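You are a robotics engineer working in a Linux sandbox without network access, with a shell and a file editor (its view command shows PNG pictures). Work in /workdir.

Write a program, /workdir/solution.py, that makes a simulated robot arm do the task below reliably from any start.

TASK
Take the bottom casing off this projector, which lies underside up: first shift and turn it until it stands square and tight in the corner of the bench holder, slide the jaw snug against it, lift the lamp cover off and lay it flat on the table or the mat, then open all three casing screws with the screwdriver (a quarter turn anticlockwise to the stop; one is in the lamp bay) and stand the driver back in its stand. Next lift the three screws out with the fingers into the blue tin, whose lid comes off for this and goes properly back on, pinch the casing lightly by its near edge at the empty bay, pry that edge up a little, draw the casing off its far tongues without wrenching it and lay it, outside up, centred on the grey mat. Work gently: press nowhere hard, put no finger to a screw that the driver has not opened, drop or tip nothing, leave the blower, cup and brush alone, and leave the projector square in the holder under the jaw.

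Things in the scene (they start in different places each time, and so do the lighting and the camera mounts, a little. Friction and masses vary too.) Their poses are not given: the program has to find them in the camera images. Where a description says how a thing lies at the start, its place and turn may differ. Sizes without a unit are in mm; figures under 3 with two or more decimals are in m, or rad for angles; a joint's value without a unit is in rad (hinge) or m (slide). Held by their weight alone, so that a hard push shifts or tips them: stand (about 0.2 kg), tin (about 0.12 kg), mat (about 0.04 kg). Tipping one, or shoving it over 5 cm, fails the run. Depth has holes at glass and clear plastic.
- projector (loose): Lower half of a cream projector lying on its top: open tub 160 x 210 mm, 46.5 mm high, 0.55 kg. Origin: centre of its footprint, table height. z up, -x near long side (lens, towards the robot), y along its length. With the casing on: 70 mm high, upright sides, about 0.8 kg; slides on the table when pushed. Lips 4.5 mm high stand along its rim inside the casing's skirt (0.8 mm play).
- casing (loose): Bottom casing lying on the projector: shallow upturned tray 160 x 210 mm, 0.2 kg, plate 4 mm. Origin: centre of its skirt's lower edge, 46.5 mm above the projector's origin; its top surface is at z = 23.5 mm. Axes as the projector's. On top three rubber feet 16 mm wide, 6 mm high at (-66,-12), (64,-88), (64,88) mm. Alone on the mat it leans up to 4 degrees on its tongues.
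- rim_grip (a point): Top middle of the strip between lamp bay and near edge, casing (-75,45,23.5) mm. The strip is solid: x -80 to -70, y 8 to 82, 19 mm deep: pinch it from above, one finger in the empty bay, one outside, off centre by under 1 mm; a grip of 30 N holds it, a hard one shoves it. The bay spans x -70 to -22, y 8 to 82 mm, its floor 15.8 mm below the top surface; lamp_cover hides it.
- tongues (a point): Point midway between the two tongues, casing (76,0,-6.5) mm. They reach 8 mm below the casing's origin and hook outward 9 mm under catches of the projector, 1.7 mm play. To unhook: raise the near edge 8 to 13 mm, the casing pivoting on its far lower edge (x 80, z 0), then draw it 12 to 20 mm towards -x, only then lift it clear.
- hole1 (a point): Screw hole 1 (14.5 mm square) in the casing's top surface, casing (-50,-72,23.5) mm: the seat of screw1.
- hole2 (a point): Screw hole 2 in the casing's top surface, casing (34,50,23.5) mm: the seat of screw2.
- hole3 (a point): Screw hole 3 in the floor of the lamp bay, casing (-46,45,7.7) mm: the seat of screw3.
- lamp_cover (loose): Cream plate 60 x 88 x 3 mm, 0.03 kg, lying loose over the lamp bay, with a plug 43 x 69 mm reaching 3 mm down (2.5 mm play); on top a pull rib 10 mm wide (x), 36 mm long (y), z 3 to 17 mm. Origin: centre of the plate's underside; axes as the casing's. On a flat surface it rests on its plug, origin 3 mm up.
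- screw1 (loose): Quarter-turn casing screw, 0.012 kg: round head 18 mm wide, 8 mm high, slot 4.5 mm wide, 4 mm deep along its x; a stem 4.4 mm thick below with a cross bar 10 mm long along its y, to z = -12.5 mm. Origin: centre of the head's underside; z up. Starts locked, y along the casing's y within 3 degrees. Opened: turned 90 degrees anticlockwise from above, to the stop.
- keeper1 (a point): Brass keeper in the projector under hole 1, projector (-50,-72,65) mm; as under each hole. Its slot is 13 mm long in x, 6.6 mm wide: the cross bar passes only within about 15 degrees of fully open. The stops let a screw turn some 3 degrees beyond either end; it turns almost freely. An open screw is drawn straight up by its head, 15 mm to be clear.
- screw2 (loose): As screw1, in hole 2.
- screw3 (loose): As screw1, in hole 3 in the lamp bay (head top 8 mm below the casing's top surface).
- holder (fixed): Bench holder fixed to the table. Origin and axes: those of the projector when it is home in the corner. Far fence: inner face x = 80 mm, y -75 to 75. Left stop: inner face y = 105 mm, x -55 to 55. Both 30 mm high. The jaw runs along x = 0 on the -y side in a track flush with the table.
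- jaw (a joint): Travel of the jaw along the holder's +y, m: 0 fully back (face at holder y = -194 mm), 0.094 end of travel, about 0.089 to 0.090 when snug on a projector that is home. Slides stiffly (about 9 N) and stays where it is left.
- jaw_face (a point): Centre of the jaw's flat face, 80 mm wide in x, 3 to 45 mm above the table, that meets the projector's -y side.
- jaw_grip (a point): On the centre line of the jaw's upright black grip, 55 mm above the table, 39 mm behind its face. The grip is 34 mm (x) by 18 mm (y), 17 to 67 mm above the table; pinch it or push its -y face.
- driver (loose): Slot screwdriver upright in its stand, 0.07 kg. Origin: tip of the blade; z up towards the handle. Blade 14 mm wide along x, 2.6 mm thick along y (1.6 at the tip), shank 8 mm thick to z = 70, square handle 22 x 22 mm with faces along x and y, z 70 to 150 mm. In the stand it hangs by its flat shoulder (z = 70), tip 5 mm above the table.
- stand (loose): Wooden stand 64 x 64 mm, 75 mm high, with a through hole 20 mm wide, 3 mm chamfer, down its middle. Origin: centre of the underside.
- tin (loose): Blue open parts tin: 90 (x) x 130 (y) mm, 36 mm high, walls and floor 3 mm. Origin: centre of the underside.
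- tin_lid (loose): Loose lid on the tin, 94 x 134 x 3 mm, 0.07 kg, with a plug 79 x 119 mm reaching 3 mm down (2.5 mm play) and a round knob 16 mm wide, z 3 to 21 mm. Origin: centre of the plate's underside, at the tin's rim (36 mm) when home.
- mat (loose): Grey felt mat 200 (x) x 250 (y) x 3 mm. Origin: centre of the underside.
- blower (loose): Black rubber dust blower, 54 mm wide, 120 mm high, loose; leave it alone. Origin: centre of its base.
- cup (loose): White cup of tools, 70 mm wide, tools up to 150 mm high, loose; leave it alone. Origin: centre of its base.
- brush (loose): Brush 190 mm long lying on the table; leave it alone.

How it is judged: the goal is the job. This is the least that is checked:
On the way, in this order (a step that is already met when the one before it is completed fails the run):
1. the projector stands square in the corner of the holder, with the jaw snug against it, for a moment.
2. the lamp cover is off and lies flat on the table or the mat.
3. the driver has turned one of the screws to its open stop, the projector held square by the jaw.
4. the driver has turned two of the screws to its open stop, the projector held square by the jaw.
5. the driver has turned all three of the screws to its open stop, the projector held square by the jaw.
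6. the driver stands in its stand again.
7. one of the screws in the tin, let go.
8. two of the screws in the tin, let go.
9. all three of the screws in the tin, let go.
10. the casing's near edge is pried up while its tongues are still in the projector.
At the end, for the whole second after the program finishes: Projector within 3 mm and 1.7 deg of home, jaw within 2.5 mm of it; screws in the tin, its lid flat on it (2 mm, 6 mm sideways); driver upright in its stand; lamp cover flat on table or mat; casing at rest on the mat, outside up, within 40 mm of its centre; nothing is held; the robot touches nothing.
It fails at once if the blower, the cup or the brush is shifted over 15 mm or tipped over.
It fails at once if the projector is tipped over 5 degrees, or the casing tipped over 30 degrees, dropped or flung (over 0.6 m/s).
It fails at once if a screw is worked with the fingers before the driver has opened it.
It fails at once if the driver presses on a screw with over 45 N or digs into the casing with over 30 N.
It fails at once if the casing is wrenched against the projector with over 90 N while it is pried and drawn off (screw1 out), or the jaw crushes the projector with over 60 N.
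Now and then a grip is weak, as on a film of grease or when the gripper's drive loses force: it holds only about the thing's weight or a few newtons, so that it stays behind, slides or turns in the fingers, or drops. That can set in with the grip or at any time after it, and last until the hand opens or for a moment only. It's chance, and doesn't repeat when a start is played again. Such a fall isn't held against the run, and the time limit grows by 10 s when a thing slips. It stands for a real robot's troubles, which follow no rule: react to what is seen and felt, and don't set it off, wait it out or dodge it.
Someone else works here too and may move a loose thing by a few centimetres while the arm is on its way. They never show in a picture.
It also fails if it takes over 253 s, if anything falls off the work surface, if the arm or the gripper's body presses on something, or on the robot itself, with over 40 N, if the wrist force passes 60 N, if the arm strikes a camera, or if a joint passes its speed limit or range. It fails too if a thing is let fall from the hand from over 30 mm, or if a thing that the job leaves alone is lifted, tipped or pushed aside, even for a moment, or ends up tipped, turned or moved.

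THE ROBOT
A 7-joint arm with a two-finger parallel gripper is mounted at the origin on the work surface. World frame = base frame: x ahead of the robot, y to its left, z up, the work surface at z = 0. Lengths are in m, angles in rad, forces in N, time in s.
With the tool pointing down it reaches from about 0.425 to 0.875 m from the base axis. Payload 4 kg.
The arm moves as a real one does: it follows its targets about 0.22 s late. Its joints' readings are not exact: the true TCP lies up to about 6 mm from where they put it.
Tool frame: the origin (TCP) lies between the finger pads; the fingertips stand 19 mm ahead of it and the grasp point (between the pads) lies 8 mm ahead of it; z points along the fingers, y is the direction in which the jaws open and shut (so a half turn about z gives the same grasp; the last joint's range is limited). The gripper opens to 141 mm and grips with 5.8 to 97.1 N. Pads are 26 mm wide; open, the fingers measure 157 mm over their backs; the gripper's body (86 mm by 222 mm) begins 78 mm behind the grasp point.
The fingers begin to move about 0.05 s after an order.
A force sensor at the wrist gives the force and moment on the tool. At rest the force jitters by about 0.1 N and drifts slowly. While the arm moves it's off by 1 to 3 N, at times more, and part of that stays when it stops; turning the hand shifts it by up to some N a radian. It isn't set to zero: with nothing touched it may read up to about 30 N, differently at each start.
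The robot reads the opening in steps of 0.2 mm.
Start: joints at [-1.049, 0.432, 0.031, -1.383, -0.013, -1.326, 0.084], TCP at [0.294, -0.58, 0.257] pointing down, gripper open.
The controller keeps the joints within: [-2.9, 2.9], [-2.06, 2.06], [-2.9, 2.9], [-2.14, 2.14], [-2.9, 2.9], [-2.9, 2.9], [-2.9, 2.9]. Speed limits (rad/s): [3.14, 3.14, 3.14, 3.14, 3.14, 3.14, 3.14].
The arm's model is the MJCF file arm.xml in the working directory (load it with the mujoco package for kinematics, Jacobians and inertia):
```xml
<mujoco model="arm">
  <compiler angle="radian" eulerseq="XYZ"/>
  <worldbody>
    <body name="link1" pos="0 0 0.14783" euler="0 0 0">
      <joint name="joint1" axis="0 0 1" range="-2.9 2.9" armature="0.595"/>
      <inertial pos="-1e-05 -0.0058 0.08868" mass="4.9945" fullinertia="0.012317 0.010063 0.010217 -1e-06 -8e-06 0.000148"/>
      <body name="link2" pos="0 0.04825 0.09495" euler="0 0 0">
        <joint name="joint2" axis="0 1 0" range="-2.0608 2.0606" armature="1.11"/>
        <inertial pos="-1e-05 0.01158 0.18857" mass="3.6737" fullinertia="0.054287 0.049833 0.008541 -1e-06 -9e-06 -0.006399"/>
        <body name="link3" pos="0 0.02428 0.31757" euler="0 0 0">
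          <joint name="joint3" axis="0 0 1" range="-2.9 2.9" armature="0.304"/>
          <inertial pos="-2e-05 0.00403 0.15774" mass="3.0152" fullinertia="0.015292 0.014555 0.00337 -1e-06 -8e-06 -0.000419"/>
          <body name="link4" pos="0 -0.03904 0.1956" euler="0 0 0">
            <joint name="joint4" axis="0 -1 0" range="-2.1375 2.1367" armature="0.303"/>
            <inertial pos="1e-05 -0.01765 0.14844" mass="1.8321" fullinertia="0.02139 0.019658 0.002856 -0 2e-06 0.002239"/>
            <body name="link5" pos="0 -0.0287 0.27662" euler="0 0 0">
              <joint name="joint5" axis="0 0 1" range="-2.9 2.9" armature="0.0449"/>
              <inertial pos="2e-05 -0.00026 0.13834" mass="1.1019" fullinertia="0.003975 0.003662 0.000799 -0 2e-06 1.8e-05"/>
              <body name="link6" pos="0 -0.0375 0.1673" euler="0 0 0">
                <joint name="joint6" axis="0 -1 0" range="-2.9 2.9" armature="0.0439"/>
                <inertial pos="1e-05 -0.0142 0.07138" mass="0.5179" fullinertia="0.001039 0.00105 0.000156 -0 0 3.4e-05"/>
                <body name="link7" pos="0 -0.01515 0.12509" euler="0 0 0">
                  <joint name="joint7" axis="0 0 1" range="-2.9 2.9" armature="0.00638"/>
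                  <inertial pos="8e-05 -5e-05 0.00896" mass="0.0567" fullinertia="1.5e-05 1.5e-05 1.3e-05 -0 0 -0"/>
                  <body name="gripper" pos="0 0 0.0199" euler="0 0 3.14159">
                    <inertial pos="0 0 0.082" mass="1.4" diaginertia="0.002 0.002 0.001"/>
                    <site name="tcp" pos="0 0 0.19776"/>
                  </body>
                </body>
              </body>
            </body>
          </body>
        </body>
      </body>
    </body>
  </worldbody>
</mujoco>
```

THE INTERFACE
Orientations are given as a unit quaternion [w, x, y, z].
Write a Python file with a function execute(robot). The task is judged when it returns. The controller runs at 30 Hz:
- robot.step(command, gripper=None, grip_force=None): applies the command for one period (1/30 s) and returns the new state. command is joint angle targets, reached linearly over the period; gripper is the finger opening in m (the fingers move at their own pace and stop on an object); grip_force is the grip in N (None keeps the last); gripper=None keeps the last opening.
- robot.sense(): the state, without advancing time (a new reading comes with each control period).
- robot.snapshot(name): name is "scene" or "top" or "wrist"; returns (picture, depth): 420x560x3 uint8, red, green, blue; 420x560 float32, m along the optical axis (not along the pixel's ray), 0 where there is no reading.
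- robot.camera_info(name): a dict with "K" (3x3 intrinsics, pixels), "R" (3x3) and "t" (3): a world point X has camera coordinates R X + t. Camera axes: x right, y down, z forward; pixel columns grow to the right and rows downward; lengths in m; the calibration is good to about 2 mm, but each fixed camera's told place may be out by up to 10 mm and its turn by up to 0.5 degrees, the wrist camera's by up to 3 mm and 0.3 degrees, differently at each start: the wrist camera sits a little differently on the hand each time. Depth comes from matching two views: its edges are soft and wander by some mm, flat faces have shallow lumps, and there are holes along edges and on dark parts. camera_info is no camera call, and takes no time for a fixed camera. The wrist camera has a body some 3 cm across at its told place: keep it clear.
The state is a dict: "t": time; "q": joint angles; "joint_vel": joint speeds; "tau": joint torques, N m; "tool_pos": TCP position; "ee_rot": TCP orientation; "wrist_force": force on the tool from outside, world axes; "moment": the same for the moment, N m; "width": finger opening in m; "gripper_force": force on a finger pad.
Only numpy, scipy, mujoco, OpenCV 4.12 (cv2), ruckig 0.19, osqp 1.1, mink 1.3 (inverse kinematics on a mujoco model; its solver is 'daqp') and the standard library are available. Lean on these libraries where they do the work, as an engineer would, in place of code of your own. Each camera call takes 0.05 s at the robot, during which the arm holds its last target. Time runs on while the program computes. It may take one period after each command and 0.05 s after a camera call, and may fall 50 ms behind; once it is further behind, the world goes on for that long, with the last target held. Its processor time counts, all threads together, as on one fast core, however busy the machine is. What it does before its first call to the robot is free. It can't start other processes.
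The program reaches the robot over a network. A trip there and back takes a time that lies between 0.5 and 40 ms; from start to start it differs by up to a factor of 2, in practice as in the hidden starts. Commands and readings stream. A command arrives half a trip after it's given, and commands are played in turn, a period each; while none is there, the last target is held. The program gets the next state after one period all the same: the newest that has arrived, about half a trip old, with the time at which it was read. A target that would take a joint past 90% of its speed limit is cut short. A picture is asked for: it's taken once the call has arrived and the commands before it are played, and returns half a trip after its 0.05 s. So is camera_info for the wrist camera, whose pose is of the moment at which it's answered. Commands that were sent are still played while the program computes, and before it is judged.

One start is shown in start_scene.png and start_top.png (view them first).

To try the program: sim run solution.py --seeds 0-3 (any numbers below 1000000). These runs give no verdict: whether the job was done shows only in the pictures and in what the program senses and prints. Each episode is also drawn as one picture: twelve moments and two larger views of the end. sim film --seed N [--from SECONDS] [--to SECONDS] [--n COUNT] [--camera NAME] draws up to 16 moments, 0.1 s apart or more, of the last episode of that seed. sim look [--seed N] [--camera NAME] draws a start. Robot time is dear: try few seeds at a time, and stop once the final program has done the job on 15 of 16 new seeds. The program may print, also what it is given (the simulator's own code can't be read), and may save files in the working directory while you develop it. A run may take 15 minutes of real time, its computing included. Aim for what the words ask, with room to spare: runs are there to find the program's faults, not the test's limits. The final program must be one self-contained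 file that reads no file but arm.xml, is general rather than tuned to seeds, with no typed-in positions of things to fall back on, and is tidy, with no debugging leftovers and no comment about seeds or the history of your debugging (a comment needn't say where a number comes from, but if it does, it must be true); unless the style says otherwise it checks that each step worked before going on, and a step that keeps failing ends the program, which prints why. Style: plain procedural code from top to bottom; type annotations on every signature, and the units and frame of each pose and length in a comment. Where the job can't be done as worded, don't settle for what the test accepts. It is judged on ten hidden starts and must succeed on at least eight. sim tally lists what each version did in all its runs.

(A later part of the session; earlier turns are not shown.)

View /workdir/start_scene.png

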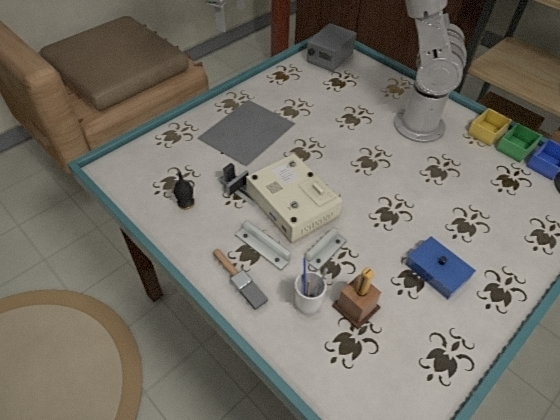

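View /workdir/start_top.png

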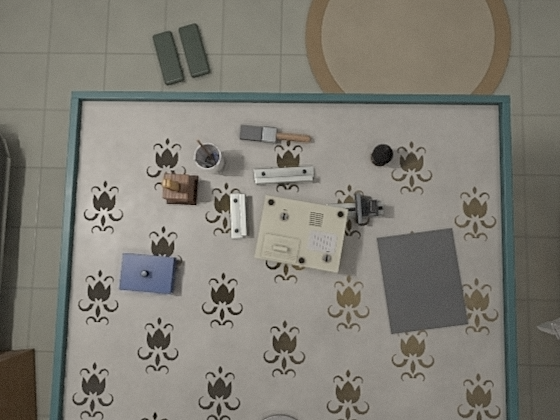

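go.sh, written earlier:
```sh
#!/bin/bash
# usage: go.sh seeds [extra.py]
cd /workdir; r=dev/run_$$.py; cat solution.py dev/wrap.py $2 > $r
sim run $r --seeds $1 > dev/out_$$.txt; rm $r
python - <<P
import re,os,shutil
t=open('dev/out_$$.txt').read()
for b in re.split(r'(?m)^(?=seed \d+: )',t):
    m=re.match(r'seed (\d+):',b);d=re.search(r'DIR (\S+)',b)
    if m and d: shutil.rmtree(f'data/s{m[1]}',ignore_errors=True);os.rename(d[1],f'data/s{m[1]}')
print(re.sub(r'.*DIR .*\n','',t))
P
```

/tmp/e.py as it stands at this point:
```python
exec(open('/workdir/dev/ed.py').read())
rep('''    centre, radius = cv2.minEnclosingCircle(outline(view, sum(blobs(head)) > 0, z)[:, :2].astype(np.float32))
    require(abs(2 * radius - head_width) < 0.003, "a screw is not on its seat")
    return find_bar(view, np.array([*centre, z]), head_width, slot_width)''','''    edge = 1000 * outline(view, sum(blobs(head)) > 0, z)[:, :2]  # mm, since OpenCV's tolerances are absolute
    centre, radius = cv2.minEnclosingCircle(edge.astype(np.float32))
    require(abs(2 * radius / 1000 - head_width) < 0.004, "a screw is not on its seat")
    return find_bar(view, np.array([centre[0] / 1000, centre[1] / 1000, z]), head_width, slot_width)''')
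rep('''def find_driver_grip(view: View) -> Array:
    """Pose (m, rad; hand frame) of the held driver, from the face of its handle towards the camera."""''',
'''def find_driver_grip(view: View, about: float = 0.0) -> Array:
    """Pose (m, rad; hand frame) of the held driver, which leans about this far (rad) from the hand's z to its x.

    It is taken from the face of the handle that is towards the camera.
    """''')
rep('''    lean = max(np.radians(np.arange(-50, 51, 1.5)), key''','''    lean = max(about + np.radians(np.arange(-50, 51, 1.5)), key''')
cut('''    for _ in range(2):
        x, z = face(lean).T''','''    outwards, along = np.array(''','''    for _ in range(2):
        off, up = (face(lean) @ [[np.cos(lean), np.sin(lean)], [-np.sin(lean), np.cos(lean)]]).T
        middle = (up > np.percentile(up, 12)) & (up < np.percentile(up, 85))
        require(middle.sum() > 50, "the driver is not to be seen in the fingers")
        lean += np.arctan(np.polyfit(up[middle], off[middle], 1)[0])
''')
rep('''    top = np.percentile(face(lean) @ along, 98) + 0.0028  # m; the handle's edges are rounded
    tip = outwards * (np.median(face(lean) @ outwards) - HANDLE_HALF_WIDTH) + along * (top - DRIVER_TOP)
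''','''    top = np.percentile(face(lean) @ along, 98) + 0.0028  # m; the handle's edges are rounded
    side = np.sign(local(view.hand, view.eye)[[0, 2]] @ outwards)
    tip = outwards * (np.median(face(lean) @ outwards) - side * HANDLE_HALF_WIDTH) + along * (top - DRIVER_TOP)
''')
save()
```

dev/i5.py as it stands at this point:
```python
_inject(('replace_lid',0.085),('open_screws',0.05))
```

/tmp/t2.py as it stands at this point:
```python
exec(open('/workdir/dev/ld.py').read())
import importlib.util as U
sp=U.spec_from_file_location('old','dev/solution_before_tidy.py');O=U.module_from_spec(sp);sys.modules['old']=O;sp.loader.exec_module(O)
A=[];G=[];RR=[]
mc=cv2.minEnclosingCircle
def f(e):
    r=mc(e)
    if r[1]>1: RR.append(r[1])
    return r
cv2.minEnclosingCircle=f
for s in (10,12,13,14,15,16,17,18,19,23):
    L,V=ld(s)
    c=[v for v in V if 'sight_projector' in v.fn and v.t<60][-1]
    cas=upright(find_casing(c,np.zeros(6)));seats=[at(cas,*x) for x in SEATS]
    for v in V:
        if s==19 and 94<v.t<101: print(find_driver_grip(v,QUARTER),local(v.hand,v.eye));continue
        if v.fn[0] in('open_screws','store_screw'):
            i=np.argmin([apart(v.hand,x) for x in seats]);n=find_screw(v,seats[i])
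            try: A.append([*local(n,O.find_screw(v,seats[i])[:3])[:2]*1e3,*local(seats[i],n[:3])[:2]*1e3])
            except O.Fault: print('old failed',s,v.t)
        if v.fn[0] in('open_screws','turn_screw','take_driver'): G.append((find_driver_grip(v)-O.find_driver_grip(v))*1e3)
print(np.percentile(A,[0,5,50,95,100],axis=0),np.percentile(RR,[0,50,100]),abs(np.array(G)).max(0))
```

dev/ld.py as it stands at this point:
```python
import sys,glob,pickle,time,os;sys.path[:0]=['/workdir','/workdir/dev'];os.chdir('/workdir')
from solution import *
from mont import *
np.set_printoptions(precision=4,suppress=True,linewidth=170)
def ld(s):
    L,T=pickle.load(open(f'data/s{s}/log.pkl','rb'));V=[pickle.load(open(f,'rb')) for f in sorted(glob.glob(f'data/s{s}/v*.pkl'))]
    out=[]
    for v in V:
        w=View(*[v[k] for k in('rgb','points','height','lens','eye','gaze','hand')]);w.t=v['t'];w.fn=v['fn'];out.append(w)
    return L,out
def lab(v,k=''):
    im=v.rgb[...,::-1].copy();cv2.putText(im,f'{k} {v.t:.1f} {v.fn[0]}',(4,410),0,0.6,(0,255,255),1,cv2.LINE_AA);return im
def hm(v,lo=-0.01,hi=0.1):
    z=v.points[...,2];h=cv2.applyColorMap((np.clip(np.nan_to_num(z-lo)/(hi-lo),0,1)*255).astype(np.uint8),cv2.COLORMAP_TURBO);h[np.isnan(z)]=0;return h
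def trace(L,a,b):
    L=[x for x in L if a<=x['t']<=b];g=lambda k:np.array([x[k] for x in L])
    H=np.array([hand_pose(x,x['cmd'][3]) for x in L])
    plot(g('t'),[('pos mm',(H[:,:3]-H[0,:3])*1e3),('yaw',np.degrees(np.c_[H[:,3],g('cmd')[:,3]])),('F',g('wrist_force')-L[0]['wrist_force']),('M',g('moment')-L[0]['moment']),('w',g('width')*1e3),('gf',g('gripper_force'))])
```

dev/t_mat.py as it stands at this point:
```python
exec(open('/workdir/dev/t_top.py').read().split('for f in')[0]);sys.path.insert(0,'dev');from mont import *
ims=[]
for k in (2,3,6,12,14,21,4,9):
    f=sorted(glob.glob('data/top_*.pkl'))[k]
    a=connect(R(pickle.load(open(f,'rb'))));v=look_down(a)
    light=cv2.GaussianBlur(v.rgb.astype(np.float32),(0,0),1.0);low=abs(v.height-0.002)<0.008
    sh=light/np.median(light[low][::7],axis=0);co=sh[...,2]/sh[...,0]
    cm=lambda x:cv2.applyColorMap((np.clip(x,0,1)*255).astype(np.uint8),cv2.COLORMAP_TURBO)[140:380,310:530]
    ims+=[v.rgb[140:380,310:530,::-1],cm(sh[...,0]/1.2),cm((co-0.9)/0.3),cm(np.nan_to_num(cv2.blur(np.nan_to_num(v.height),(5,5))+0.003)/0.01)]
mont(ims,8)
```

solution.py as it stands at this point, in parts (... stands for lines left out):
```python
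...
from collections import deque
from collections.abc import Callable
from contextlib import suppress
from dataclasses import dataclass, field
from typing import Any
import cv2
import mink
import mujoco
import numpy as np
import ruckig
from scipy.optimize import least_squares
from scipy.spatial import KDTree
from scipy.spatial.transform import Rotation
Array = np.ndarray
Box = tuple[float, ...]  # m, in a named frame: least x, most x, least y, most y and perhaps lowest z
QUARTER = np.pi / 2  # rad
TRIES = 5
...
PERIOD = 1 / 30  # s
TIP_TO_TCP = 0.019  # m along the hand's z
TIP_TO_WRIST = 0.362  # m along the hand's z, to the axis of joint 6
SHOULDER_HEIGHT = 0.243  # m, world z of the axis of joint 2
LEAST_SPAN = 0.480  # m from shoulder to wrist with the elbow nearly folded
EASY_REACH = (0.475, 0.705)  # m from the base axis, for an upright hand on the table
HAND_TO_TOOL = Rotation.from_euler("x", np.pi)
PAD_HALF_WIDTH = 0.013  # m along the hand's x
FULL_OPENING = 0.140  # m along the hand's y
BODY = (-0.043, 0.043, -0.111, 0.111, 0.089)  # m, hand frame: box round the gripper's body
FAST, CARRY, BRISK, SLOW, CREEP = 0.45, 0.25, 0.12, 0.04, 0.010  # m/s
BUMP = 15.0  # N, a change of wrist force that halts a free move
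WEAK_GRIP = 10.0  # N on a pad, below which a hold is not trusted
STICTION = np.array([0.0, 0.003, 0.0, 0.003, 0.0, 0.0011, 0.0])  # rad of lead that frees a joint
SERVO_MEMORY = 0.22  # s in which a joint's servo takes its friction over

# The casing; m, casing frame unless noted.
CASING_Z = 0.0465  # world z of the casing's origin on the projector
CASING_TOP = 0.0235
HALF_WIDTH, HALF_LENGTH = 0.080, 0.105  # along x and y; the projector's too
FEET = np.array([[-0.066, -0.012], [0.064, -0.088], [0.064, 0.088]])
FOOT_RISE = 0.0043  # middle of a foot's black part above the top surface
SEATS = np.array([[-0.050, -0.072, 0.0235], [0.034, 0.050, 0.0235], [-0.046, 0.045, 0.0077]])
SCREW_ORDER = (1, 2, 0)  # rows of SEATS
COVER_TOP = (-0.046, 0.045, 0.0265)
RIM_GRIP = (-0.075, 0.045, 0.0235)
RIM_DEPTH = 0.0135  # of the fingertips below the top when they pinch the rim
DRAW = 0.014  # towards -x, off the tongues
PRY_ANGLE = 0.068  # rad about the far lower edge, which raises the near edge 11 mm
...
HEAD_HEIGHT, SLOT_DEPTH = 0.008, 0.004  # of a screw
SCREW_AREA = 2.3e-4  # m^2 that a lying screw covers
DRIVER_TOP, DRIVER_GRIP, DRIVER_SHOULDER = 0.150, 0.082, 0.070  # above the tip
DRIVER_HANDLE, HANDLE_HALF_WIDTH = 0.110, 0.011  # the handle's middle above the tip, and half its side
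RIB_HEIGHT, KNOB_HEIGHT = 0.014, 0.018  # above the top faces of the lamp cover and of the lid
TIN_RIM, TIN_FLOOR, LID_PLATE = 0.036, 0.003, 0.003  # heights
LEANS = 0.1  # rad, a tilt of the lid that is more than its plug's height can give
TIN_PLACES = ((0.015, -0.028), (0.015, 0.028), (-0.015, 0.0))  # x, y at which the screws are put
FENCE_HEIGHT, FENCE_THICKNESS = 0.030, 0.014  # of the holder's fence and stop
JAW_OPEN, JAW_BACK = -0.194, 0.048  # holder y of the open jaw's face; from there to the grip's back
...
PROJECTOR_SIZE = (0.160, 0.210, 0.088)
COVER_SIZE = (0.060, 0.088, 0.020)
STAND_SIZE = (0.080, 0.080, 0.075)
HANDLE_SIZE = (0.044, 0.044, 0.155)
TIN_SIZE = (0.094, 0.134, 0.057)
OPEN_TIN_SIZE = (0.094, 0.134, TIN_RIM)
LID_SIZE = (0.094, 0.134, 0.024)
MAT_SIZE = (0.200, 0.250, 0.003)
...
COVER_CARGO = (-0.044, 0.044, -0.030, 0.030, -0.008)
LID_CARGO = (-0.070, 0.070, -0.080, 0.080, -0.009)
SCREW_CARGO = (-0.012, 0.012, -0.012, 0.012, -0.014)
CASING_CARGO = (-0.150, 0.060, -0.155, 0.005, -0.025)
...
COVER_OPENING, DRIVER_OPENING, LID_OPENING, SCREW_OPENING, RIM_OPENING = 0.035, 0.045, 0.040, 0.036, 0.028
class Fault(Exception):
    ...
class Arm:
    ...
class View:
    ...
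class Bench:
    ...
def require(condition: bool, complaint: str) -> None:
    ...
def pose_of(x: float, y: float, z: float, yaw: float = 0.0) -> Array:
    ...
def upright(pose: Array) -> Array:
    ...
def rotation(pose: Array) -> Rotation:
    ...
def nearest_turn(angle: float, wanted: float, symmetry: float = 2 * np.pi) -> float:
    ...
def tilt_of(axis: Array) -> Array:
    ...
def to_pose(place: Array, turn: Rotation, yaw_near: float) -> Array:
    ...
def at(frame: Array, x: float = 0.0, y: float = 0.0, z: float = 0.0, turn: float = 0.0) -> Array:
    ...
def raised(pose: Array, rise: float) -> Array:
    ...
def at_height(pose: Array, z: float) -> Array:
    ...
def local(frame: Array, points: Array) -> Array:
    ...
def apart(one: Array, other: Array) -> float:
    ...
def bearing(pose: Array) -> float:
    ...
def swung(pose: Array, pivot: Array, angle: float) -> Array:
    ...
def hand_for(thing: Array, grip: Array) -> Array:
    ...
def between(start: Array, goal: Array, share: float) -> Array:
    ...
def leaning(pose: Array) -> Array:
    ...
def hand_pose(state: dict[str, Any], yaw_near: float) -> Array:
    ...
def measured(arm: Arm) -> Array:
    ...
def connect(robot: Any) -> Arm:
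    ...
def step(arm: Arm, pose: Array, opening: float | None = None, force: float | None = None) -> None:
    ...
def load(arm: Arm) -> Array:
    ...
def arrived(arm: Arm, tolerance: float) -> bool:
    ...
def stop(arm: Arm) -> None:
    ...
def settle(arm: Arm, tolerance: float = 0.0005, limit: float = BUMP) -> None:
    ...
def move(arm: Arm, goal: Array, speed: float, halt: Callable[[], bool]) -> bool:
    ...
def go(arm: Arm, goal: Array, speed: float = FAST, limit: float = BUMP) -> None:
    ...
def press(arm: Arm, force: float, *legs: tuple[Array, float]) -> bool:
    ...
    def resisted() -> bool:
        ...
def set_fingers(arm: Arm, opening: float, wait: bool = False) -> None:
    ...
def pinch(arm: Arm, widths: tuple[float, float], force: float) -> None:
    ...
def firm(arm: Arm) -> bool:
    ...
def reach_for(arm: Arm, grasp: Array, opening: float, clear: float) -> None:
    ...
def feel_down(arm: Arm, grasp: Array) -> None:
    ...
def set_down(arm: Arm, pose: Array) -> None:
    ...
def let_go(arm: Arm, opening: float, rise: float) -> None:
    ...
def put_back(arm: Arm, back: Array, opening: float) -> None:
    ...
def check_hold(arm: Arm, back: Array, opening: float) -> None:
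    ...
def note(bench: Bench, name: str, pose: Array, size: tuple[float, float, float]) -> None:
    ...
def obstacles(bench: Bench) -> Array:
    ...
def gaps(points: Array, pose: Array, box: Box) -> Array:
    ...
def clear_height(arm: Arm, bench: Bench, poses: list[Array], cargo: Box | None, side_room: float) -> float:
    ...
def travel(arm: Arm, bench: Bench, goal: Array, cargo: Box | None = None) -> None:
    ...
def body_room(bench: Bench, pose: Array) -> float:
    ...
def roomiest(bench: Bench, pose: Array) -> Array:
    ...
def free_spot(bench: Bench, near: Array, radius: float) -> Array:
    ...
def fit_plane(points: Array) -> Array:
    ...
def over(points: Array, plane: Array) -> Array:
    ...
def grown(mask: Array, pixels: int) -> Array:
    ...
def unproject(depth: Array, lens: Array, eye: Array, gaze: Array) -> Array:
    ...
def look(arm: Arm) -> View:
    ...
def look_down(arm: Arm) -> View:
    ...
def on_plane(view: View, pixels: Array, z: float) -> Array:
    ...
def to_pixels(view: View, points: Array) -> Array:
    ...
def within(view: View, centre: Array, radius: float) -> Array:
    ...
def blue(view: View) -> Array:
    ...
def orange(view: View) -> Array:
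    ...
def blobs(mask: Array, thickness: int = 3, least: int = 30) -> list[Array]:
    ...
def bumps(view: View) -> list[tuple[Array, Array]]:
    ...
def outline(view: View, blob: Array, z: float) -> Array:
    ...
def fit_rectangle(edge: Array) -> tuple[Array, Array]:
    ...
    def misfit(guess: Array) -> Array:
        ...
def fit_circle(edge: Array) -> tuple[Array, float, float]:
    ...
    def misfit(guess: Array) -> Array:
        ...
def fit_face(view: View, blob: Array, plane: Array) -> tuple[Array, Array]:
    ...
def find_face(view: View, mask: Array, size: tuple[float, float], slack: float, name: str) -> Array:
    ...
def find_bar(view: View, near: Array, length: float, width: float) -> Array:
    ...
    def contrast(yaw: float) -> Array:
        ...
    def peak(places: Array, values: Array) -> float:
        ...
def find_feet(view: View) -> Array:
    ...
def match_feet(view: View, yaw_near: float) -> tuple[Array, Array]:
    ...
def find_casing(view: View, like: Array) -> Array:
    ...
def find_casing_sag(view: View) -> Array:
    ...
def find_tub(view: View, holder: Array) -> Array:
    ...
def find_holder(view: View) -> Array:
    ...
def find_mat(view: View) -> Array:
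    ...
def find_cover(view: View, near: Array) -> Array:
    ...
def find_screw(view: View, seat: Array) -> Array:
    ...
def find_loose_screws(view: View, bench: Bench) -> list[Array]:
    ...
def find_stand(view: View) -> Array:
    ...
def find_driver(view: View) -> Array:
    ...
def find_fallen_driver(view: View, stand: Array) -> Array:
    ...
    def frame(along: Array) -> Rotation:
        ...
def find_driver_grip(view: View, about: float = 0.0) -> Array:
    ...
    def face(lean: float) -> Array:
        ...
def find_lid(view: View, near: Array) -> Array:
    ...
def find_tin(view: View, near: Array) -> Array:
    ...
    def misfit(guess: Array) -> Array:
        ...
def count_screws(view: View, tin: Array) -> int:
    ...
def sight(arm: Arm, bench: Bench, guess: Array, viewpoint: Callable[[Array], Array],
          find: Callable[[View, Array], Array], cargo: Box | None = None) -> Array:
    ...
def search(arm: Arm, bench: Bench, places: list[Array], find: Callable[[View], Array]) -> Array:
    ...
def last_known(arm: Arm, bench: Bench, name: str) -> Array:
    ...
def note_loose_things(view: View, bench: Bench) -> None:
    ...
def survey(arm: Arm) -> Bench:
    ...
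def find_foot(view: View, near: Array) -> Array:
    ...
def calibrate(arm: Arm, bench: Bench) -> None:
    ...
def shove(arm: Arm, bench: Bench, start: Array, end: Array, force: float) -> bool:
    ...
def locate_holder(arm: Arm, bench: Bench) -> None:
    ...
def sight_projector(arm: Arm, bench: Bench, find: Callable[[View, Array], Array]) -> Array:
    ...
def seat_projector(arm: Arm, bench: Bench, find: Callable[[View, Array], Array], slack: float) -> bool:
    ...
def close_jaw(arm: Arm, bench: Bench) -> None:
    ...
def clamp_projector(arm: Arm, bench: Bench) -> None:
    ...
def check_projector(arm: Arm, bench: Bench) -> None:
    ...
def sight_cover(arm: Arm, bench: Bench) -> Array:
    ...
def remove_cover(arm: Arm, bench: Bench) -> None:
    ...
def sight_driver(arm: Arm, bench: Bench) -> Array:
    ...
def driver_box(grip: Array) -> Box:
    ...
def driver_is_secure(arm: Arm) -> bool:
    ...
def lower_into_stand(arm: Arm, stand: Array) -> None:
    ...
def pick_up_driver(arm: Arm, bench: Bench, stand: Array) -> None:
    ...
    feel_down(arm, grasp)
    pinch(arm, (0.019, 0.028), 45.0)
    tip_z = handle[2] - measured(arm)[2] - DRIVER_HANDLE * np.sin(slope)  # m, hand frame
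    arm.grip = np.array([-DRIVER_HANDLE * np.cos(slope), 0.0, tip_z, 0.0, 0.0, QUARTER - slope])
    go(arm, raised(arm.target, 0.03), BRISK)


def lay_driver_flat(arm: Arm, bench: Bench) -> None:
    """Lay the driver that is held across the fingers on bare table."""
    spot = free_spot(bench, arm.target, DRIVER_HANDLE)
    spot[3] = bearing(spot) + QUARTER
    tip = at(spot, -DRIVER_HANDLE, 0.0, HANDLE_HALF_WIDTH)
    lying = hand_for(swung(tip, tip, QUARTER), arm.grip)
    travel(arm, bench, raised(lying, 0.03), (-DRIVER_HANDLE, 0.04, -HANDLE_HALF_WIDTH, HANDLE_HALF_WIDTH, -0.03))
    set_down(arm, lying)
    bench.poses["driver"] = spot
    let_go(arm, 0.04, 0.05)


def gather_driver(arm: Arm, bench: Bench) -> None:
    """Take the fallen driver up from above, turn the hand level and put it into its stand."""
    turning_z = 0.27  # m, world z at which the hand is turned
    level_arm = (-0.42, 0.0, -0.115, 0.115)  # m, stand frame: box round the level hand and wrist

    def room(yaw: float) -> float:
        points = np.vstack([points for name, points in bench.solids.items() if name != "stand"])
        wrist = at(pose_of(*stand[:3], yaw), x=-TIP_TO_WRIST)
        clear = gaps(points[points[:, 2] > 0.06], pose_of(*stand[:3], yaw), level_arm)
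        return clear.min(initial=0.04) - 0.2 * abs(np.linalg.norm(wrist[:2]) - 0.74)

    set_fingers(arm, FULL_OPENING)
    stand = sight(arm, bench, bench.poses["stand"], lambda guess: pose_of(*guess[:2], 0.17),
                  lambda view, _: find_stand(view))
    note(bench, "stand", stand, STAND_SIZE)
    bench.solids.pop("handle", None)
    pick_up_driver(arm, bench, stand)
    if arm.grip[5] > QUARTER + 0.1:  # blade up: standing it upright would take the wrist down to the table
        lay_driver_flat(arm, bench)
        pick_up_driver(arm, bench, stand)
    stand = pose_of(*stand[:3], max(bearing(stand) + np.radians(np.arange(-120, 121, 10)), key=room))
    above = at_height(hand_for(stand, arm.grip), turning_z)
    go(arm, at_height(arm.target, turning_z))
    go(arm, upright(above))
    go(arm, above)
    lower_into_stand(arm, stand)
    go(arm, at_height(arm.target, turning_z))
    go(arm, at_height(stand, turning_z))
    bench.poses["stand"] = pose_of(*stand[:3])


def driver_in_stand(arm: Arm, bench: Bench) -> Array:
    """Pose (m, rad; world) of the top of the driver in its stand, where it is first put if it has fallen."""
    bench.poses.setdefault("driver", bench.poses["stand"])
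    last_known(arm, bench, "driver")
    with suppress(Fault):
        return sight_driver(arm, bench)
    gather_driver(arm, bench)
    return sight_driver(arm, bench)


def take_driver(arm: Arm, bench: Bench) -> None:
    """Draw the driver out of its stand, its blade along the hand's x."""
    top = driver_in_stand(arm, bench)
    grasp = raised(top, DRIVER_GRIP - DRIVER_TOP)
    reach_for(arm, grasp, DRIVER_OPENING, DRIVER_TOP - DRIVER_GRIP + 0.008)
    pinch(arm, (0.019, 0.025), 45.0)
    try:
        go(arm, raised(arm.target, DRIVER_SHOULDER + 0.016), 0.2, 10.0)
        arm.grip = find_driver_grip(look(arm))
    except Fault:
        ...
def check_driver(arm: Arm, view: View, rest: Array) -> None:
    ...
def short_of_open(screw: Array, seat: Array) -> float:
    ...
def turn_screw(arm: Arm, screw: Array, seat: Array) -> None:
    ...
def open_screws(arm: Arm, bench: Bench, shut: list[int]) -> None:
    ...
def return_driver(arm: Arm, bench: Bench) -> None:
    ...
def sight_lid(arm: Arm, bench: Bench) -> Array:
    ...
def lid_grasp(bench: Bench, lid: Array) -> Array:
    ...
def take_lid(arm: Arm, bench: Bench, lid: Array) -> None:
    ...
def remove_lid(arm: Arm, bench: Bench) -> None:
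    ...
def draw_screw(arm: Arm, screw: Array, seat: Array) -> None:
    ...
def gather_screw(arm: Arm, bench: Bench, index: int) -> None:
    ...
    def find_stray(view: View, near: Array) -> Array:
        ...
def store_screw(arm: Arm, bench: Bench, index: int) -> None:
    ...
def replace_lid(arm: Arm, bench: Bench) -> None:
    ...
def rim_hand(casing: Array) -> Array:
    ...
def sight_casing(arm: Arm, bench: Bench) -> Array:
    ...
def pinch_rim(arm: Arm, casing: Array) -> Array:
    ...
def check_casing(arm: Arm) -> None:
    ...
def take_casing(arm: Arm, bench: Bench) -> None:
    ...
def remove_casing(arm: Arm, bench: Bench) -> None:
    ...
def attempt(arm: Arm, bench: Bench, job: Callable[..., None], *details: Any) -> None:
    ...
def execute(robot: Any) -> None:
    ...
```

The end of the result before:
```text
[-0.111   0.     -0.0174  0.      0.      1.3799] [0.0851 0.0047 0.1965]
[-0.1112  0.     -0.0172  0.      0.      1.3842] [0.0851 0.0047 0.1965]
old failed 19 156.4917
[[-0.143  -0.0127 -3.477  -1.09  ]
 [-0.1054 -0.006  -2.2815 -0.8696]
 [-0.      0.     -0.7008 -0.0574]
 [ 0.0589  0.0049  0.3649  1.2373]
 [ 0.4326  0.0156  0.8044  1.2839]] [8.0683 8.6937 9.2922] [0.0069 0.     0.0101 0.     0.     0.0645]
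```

```bash
cd /workdir && cat > /tmp/e.py <<'E'
exec(open('/workdir/dev/ed.py').read())
rep('TRIES = 5','TRIES = 6')
rep('''BUMP = 15.0''','''TURNING_Z = 0.27  # m, world z at which the hand is turned level and back
BUMP = 15.0''')
cut('def lay_driver_flat(','def driver_in_stand(','''def lay_driver_flat(arm: Arm, bench: Bench) -> None:
    """Lay the driver that is held across the fingers on bare table."""
    go(arm, at_height(arm.target, TURNING_Z))
    go(arm, upright(arm.target))
    spot = free_spot(bench, arm.target, DRIVER_HANDLE)
    spot[3] = bearing(spot) + QUARTER
    tip = at(spot, -DRIVER_HANDLE, 0.0, HANDLE_HALF_WIDTH)
    lying = hand_for(swung(tip, tip, QUARTER), arm.grip)
    cargo = (-DRIVER_HANDLE, 0.04, -HANDLE_HALF_WIDTH, HANDLE_HALF_WIDTH, min(arm.grip[2], 0.0) - 0.02)
    travel(arm, bench, raised(lying, 0.03), cargo)
    set_down(arm, lying)
    bench.poses["driver"] = spot
    let_go(arm, 0.04, 0.05)


def stand_driver_up(arm: Arm, bench: Bench, stand: Array) -> None:
    """Turn the hand level and put the driver held across its fingers into the stand (m, rad; world)."""
    level_arm = (-0.42, 0.0, -0.115, 0.115)  # m, stand frame: box round the level hand and wrist
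    points = np.vstack([points for name, points in bench.solids.items() if name != "stand"])

    def room(turned: Array) -> float:
        wrist_reach = np.linalg.norm(at(turned, x=-TIP_TO_WRIST)[:2])  # m from the base axis
        clear = gaps(points[points[:, 2] > 0.06], turned, level_arm).min(initial=0.04)
        return clear - 0.2 * abs(wrist_reach - 0.74)

    stand = max((pose_of(*stand[:3], bearing(stand) + turn) for turn in np.radians(np.arange(-120, 121, 10))),
                key=room)
    go(arm, at_height(arm.target, TURNING_Z))
    arm.grip = find_driver_grip(look(arm), QUARTER)
    require(arm.grip[5] < QUARTER + 0.1, "the driver is held blade up, so the wrist would meet the table")
    above = at_height(hand_for(stand, arm.grip), TURNING_Z)
    go(arm, upright(above))
    go(arm, above)
    arm.grip = find_driver_grip(look(arm), QUARTER)
    require(arm.grip[5] < QUARTER + 0.1, "the driver is held blade up, so the wrist would meet the table")
    lower_into_stand(arm, stand)
    go(arm, at_height(arm.target, TURNING_Z))
    go(arm, at_height(stand, TURNING_Z))


def gather_driver(arm: Arm, bench: Bench) -> None:
    """Put the fallen driver into its stand; if that goes wrong, lay it flat for another try."""
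    set_fingers(arm, FULL_OPENING)
    stand = sight(arm, bench, bench.poses["stand"], lambda guess: pose_of(*guess[:2], 0.17),
                  lambda view, _: find_stand(view))
    note(bench, "stand", stand, STAND_SIZE)
    bench.poses["stand"] = pose_of(*stand[:3])
    bench.solids.pop("handle", None)
    try:
        pick_up_driver(arm, bench, stand)
        stand_driver_up(arm, bench, stand)
    except Fault:
        if arm.holding:
            lay_driver_flat(arm, bench)
        raise


''')
save()
E
python /tmp/e.py
cat > dev/i6.py <<'E'
_inject(('open_screws',0.05))
_sdu=stand_driver_up;_n=[0]
def stand_driver_up(arm,bench,stand):
    _n[0]+=1
    if _n[0]==1: raise Fault('forced')
    _sdu(arm,bench,stand)
E
(dev/go.sh 19 dev/i5.py > /tmp/o2 & dev/go.sh 20 dev/i6.py > /tmp/o1 & dev/go.sh 21-22 > /tmp/o4 & wait); cat /tmp/o1 /tmp/o2 /tmp/o4
```

```text
seed 20: ran (234.42 s, 1.23 s of it while the program computed)
  peaks (forces smoothed over 0.04 s; joint_speed as a share of its limit): {'wrist_N': 22.84, 'joint_speed': 0.73}; upsets: ['mat was moved 26 mm at 0.9 s']
  printed:
    [55.4] INJECT ('open_screws', 0.05)
    [56.3] 56 s, open_screws: it slipped out of the fingers
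    [81.3] 81 s, open_screws: forced
    [232.4] Done: the casing lies on the mat.
    [232.4] end
seed 20 drawn, picture: /workdir/pics/film_62_20.png
1 run

seed 19: stopped at 182.79 s: the arm or the gripper's body pressed on something with over 40 N (182.79 s, 0.19 s of it while the program computed)
  peaks (forces smoothed over 0.04 s; joint_speed as a share of its limit): {'wrist_N': 43.79, 'joint_speed': 0.96}
  printed:
    [42.2] 42 s, remove_cover: the grip is weak
    [59.6] INJECT ('open_screws', 0.05)
    [60.3] 60 s, open_screws: it slipped out of the fingers
    [119.5] 120 s, open_screws: the fingers missed their hold
    [146.8] 147 s, open_screws: the fingers missed their hold
    [177.3] 177 s, open_screws: the hand met something on its way
    [181.8] 182 s, open_screws: the hand met something on its way
    [182.8] 183 s, open_screws: the hand met something on its way
seed 19 drawn, picture: /workdir/pics/film_61_19.png
1 run

seed 21: ran (173.79 s, 0.59 s of it while the program computed)
  peaks (forces smoothed over 0.04 s; joint_speed as a share of its limit): {'wrist_N': 24.46, 'joint_speed': 0.73}
  printed:
    [41.0] 41 s, remove_cover: the grip is weak
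    [172.1] Done: the casing lies on the mat.
    [172.1] end
seed 22: ran (170.14 s, 0.6 s of it while the program computed)
  peaks (forces smoothed over 0.04 s; joint_speed as a share of its limit): {'wrist_N': 24.66, 'joint_speed': 0.73}
  printed:
    [54.7] 55 s, open_screws: it slipped out of the fingers
    [168.5] Done: the casing lies on the mat.
    [168.5] end
seed 21 drawn, picture: /workdir/pics/film_60_21.png
seed 22 drawn, picture: /workdir/pics/film_60_22.png
2 run
```

```bash
cd /workdir && cat > /tmp/t2.py <<'E'
exec(open('/workdir/dev/ld.py').read())
import os
print(os.listdir('data/s19')[:3],os.path.getmtime('data/s19'),time.time()); print(glob.glob('data/run_*'))
E
python /tmp/t2.py; sim film --seed 19 --from 60 --to 183 --n 16; sim film --seed 19 --from 96 --to 120 --n 16
```

```text
['v005.pkl', 'v031.pkl', 'v011.pkl'] 1799224908.0369802 1799225668.8161328
[]
picture: /workdir/pics/part_4_19.png
picture: /workdir/pics/part_5_19.png
```

View /workdir/pics/part_4_19.png

View /workdir/pics/part_5_19.png

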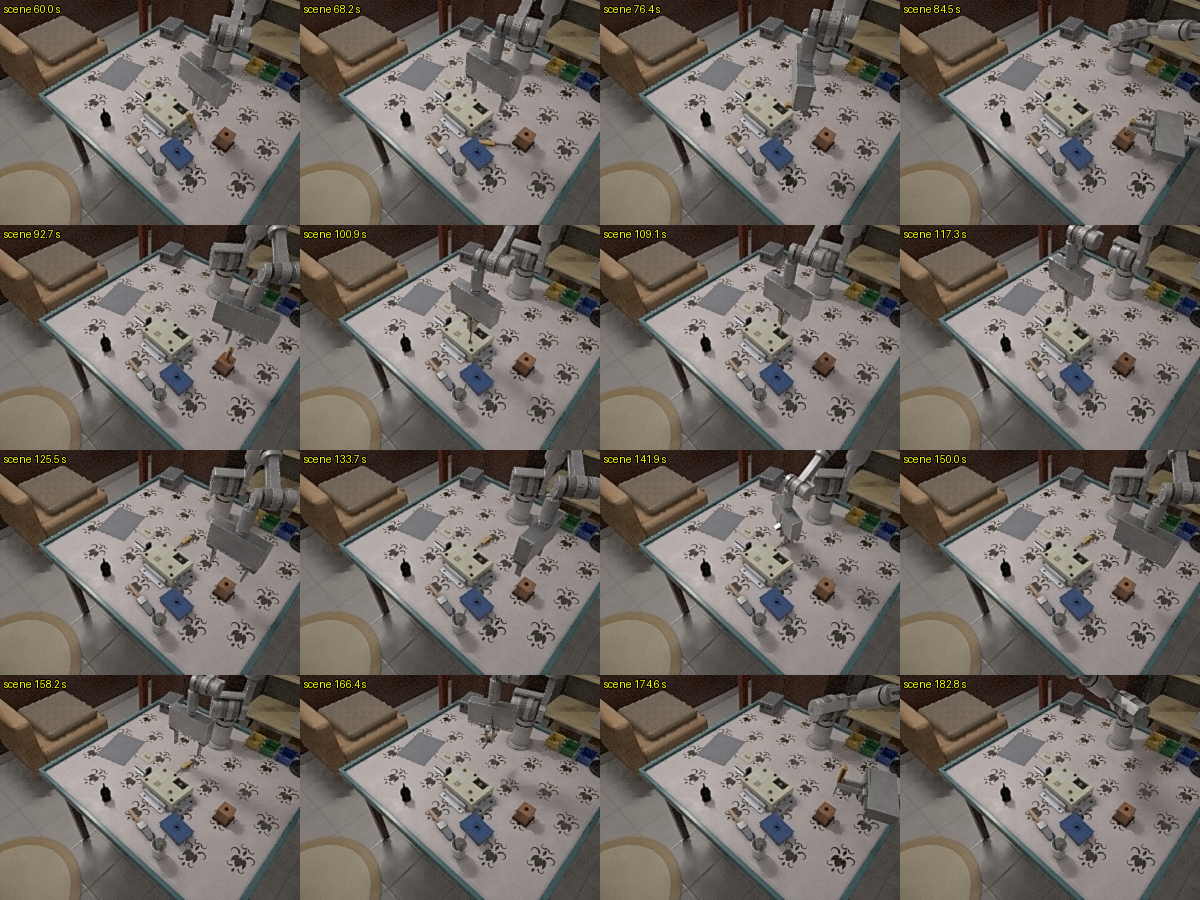

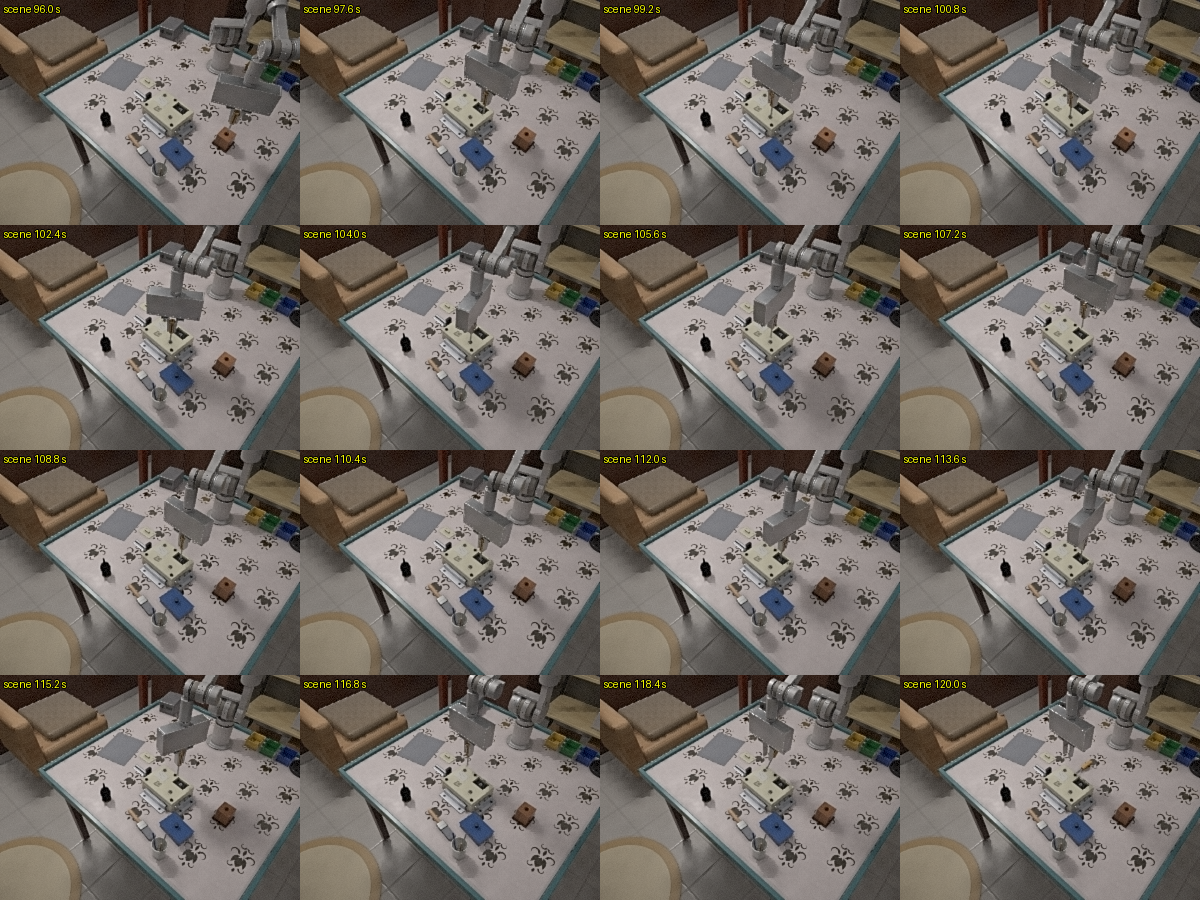

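```bash
cd /workdir && cat > dev/kin.py <<'E'
exec(open('/workdir/dev/ld.py').read())
import solution as S
class Fake:
    def __init__(s,o):
        s.o=o;s.m=mujoco.MjModel.from_xml_path('arm.xml');s.d=mujoco.MjData(s.m);s.q=np.array(o['s']['q']);s.t=0;s.w=0.14;s.Q=[];s.low=[]
    def snapshot(s,n): return s.o[n][0]
    def camera_info(s,n): return s.o['top'][1]
    def sense(s):
        s.d.qpos[:]=s.q;mujoco.mj_kinematics(s.m,s.d);qq=np.zeros(4);mujoco.mju_mat2Quat(qq,s.d.site_xmat[0])
        return dict(t=s.t,q=s.q.copy(),joint_vel=np.zeros(7),tool_pos=s.d.site_xpos[0].copy(),ee_rot=qq,wrist_force=np.zeros(3),moment=np.zeros(3),width=s.w,gripper_force=45.)
    def step(s,q,o=None,g=None):
        s.Q.append(q);s.q=q;s.t+=1/30
        if o is not None: s.w=max(o,0.022)
        r=s.sense();s.low.append(s.d.xpos[4:8,2].min());return r
E
cat > /tmp/t4.py <<'E'
exec(open('/workdir/dev/kin.py').read())
for s in (12,14,15,16,17,18,20,21,22,23):
    L,T=pickle.load(open(f'data/s{s}/log.pkl','rb'));F=Fake(dict(s=L[0]));E=[]
    for x in L:
        F.q=x['qc'];d=hand_pose(F.sense(),x['cmd'][3])-x['cmd'];E.append([np.linalg.norm(d[:3])*1e3,np.linalg.norm(d[3:])])
    E=np.array(E);i=E[:,0].argmax();print(s,E.max(0),L[i]['fn'][:4])
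S.STICTION=S.STICTION*0
ERR=[];rs=S.step
def st(arm,pose,*a):
    rs(arm,pose,*a);d=measured(arm)-pose;ERR.append([np.linalg.norm(d[:3])*1e3,np.linalg.norm(d[3:])])
S.step=st;S.look=lambda arm:None
for f in sorted(glob.glob('data/top_*.pkl'))[::3]:
    o=pickle.load(open(f,'rb'));out=[]
    for rel,lean in((-2.75,1.4),(0,1.57),(2.75,1.65),(1.5,1.0)):
        F=Fake(o);a=connect(F);b=survey(a);S.find_driver_grip=lambda v,ab: np.array([-.11*np.sin(lean),0,.008-.11*np.cos(lean),0,0,lean])
        p=pose_of(0.5,0.1,0.03,0.2+rel);go(a,raised(p,0.2));go(a,p);a.holding=True;F.w=0.022;ERR.clear();F.Q.clear();F.low.clear()
        S.stand_driver_up(a,b,at_height(b.poses['stand'],0.075))
        Q=np.array(F.Q);out.append('%5.1f %4.2f v%4.1f low%4.2f q5 %5.2f|'%(*np.max(ERR,0),abs(np.diff(Q,axis=0)).max()*30,min(F.low),Q[-1,4]))
    print(b.poses['stand'][:2],*out)
E
python /tmp/t4.py
```

```text
12 [0.0002 0.    ] ['move', 'go', 'travel', 'sight']
14 [0.0002 0.    ] ['move', 'go', 'travel', 'sight']
15 [0.0001 0.    ] ['move', 'go', 'travel', 'sight_projector']
16 [0.0003 0.    ] ['move', 'go', 'travel', 'sight']
17 [0.0004 0.    ] ['move', 'go', 'travel', 'sight']
18 [0.0001 0.    ] ['move', 'go', 'travel', 'sight']
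20 [0.0003 0.    ] ['move', 'go', 'travel', 'sight']
21 [0.0002 0.    ] ['move', 'go', 'travel', 'sight']
22 [0.0003 0.    ] ['move', 'go', 'travel', 'sight']
23 [0.0001 0.    ] ['move', 'go', 'travel', 'sight']
[0.5935 0.2487]   0.0 0.00 v 1.1 low0.15 q5 -0.01|   0.0 0.00 v 0.9 low0.11 q5 -0.01|   0.0 0.00 v 1.1 low0.08 q5 -0.01|   0.0 0.00 v 0.8 low0.23 q5 -0.01|
[0.649  0.2515]   0.0 0.00 v 0.9 low0.15 q5 -0.02|   0.0 0.00 v 1.1 low0.10 q5 -0.02|   0.0 0.00 v 1.2 low0.07 q5 -0.02|   0.0 0.00 v 1.2 low0.23 q5 -0.02|
[0.4613 0.3241]   0.0 0.00 v 0.7 low0.15 q5 -0.01|   0.0 0.00 v 1.2 low0.10 q5 -0.01|   0.0 0.00 v 1.2 low0.07 q5 -0.01|   0.0 0.00 v 1.2 low0.23 q5 -0.01|
[0.6021 0.1794]   0.0 0.00 v 1.0 low0.15 q5 -0.01|   0.0 0.00 v 1.1 low0.10 q5 -0.01|   0.0 0.00 v 1.2 low0.07 q5 -0.01|   0.0 0.00 v 1.2 low0.23 q5 -0.01|
[0.643  0.2687]   0.0 0.00 v 0.9 low0.15 q5 -0.02|   0.0 0.00 v 1.1 low0.10 q5 -0.02|   0.0 0.00 v 1.2 low0.07 q5 -0.02|   0.0 0.00 v 1.2 low0.23 q5 -0.02|
[0.6179 0.2544]   0.0 0.00 v 0.9 low0.15 q5 -0.02|   0.0 0.00 v 1.1 low0.10 q5 -0.02|   0.0 0.00 v 1.2 low0.07 q5 -0.02|   0.0 0.00 v 1.2 low0.23 q5 -0.02|
[0.5038 0.3279]   0.0 0.00 v 0.7 low0.15 q5 -0.01|   0.0 0.00 v 1.2 low0.10 q5 -0.01|   0.0 0.00 v 1.2 low0.07 q5 -0.01|   0.0 0.00 v 1.2 low0.23 q5 -0.01|
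[0.472  0.3014]   0.0 0.00 v 0.7 low0.15 q5 -0.01|   0.0 0.00 v 1.2 low0.10 q5 -0.01|   0.0 0.00 v 1.2 low0.07 q5 -0.01|   0.0 0.00 v 1.2 low0.23 q5 -0.01|
```

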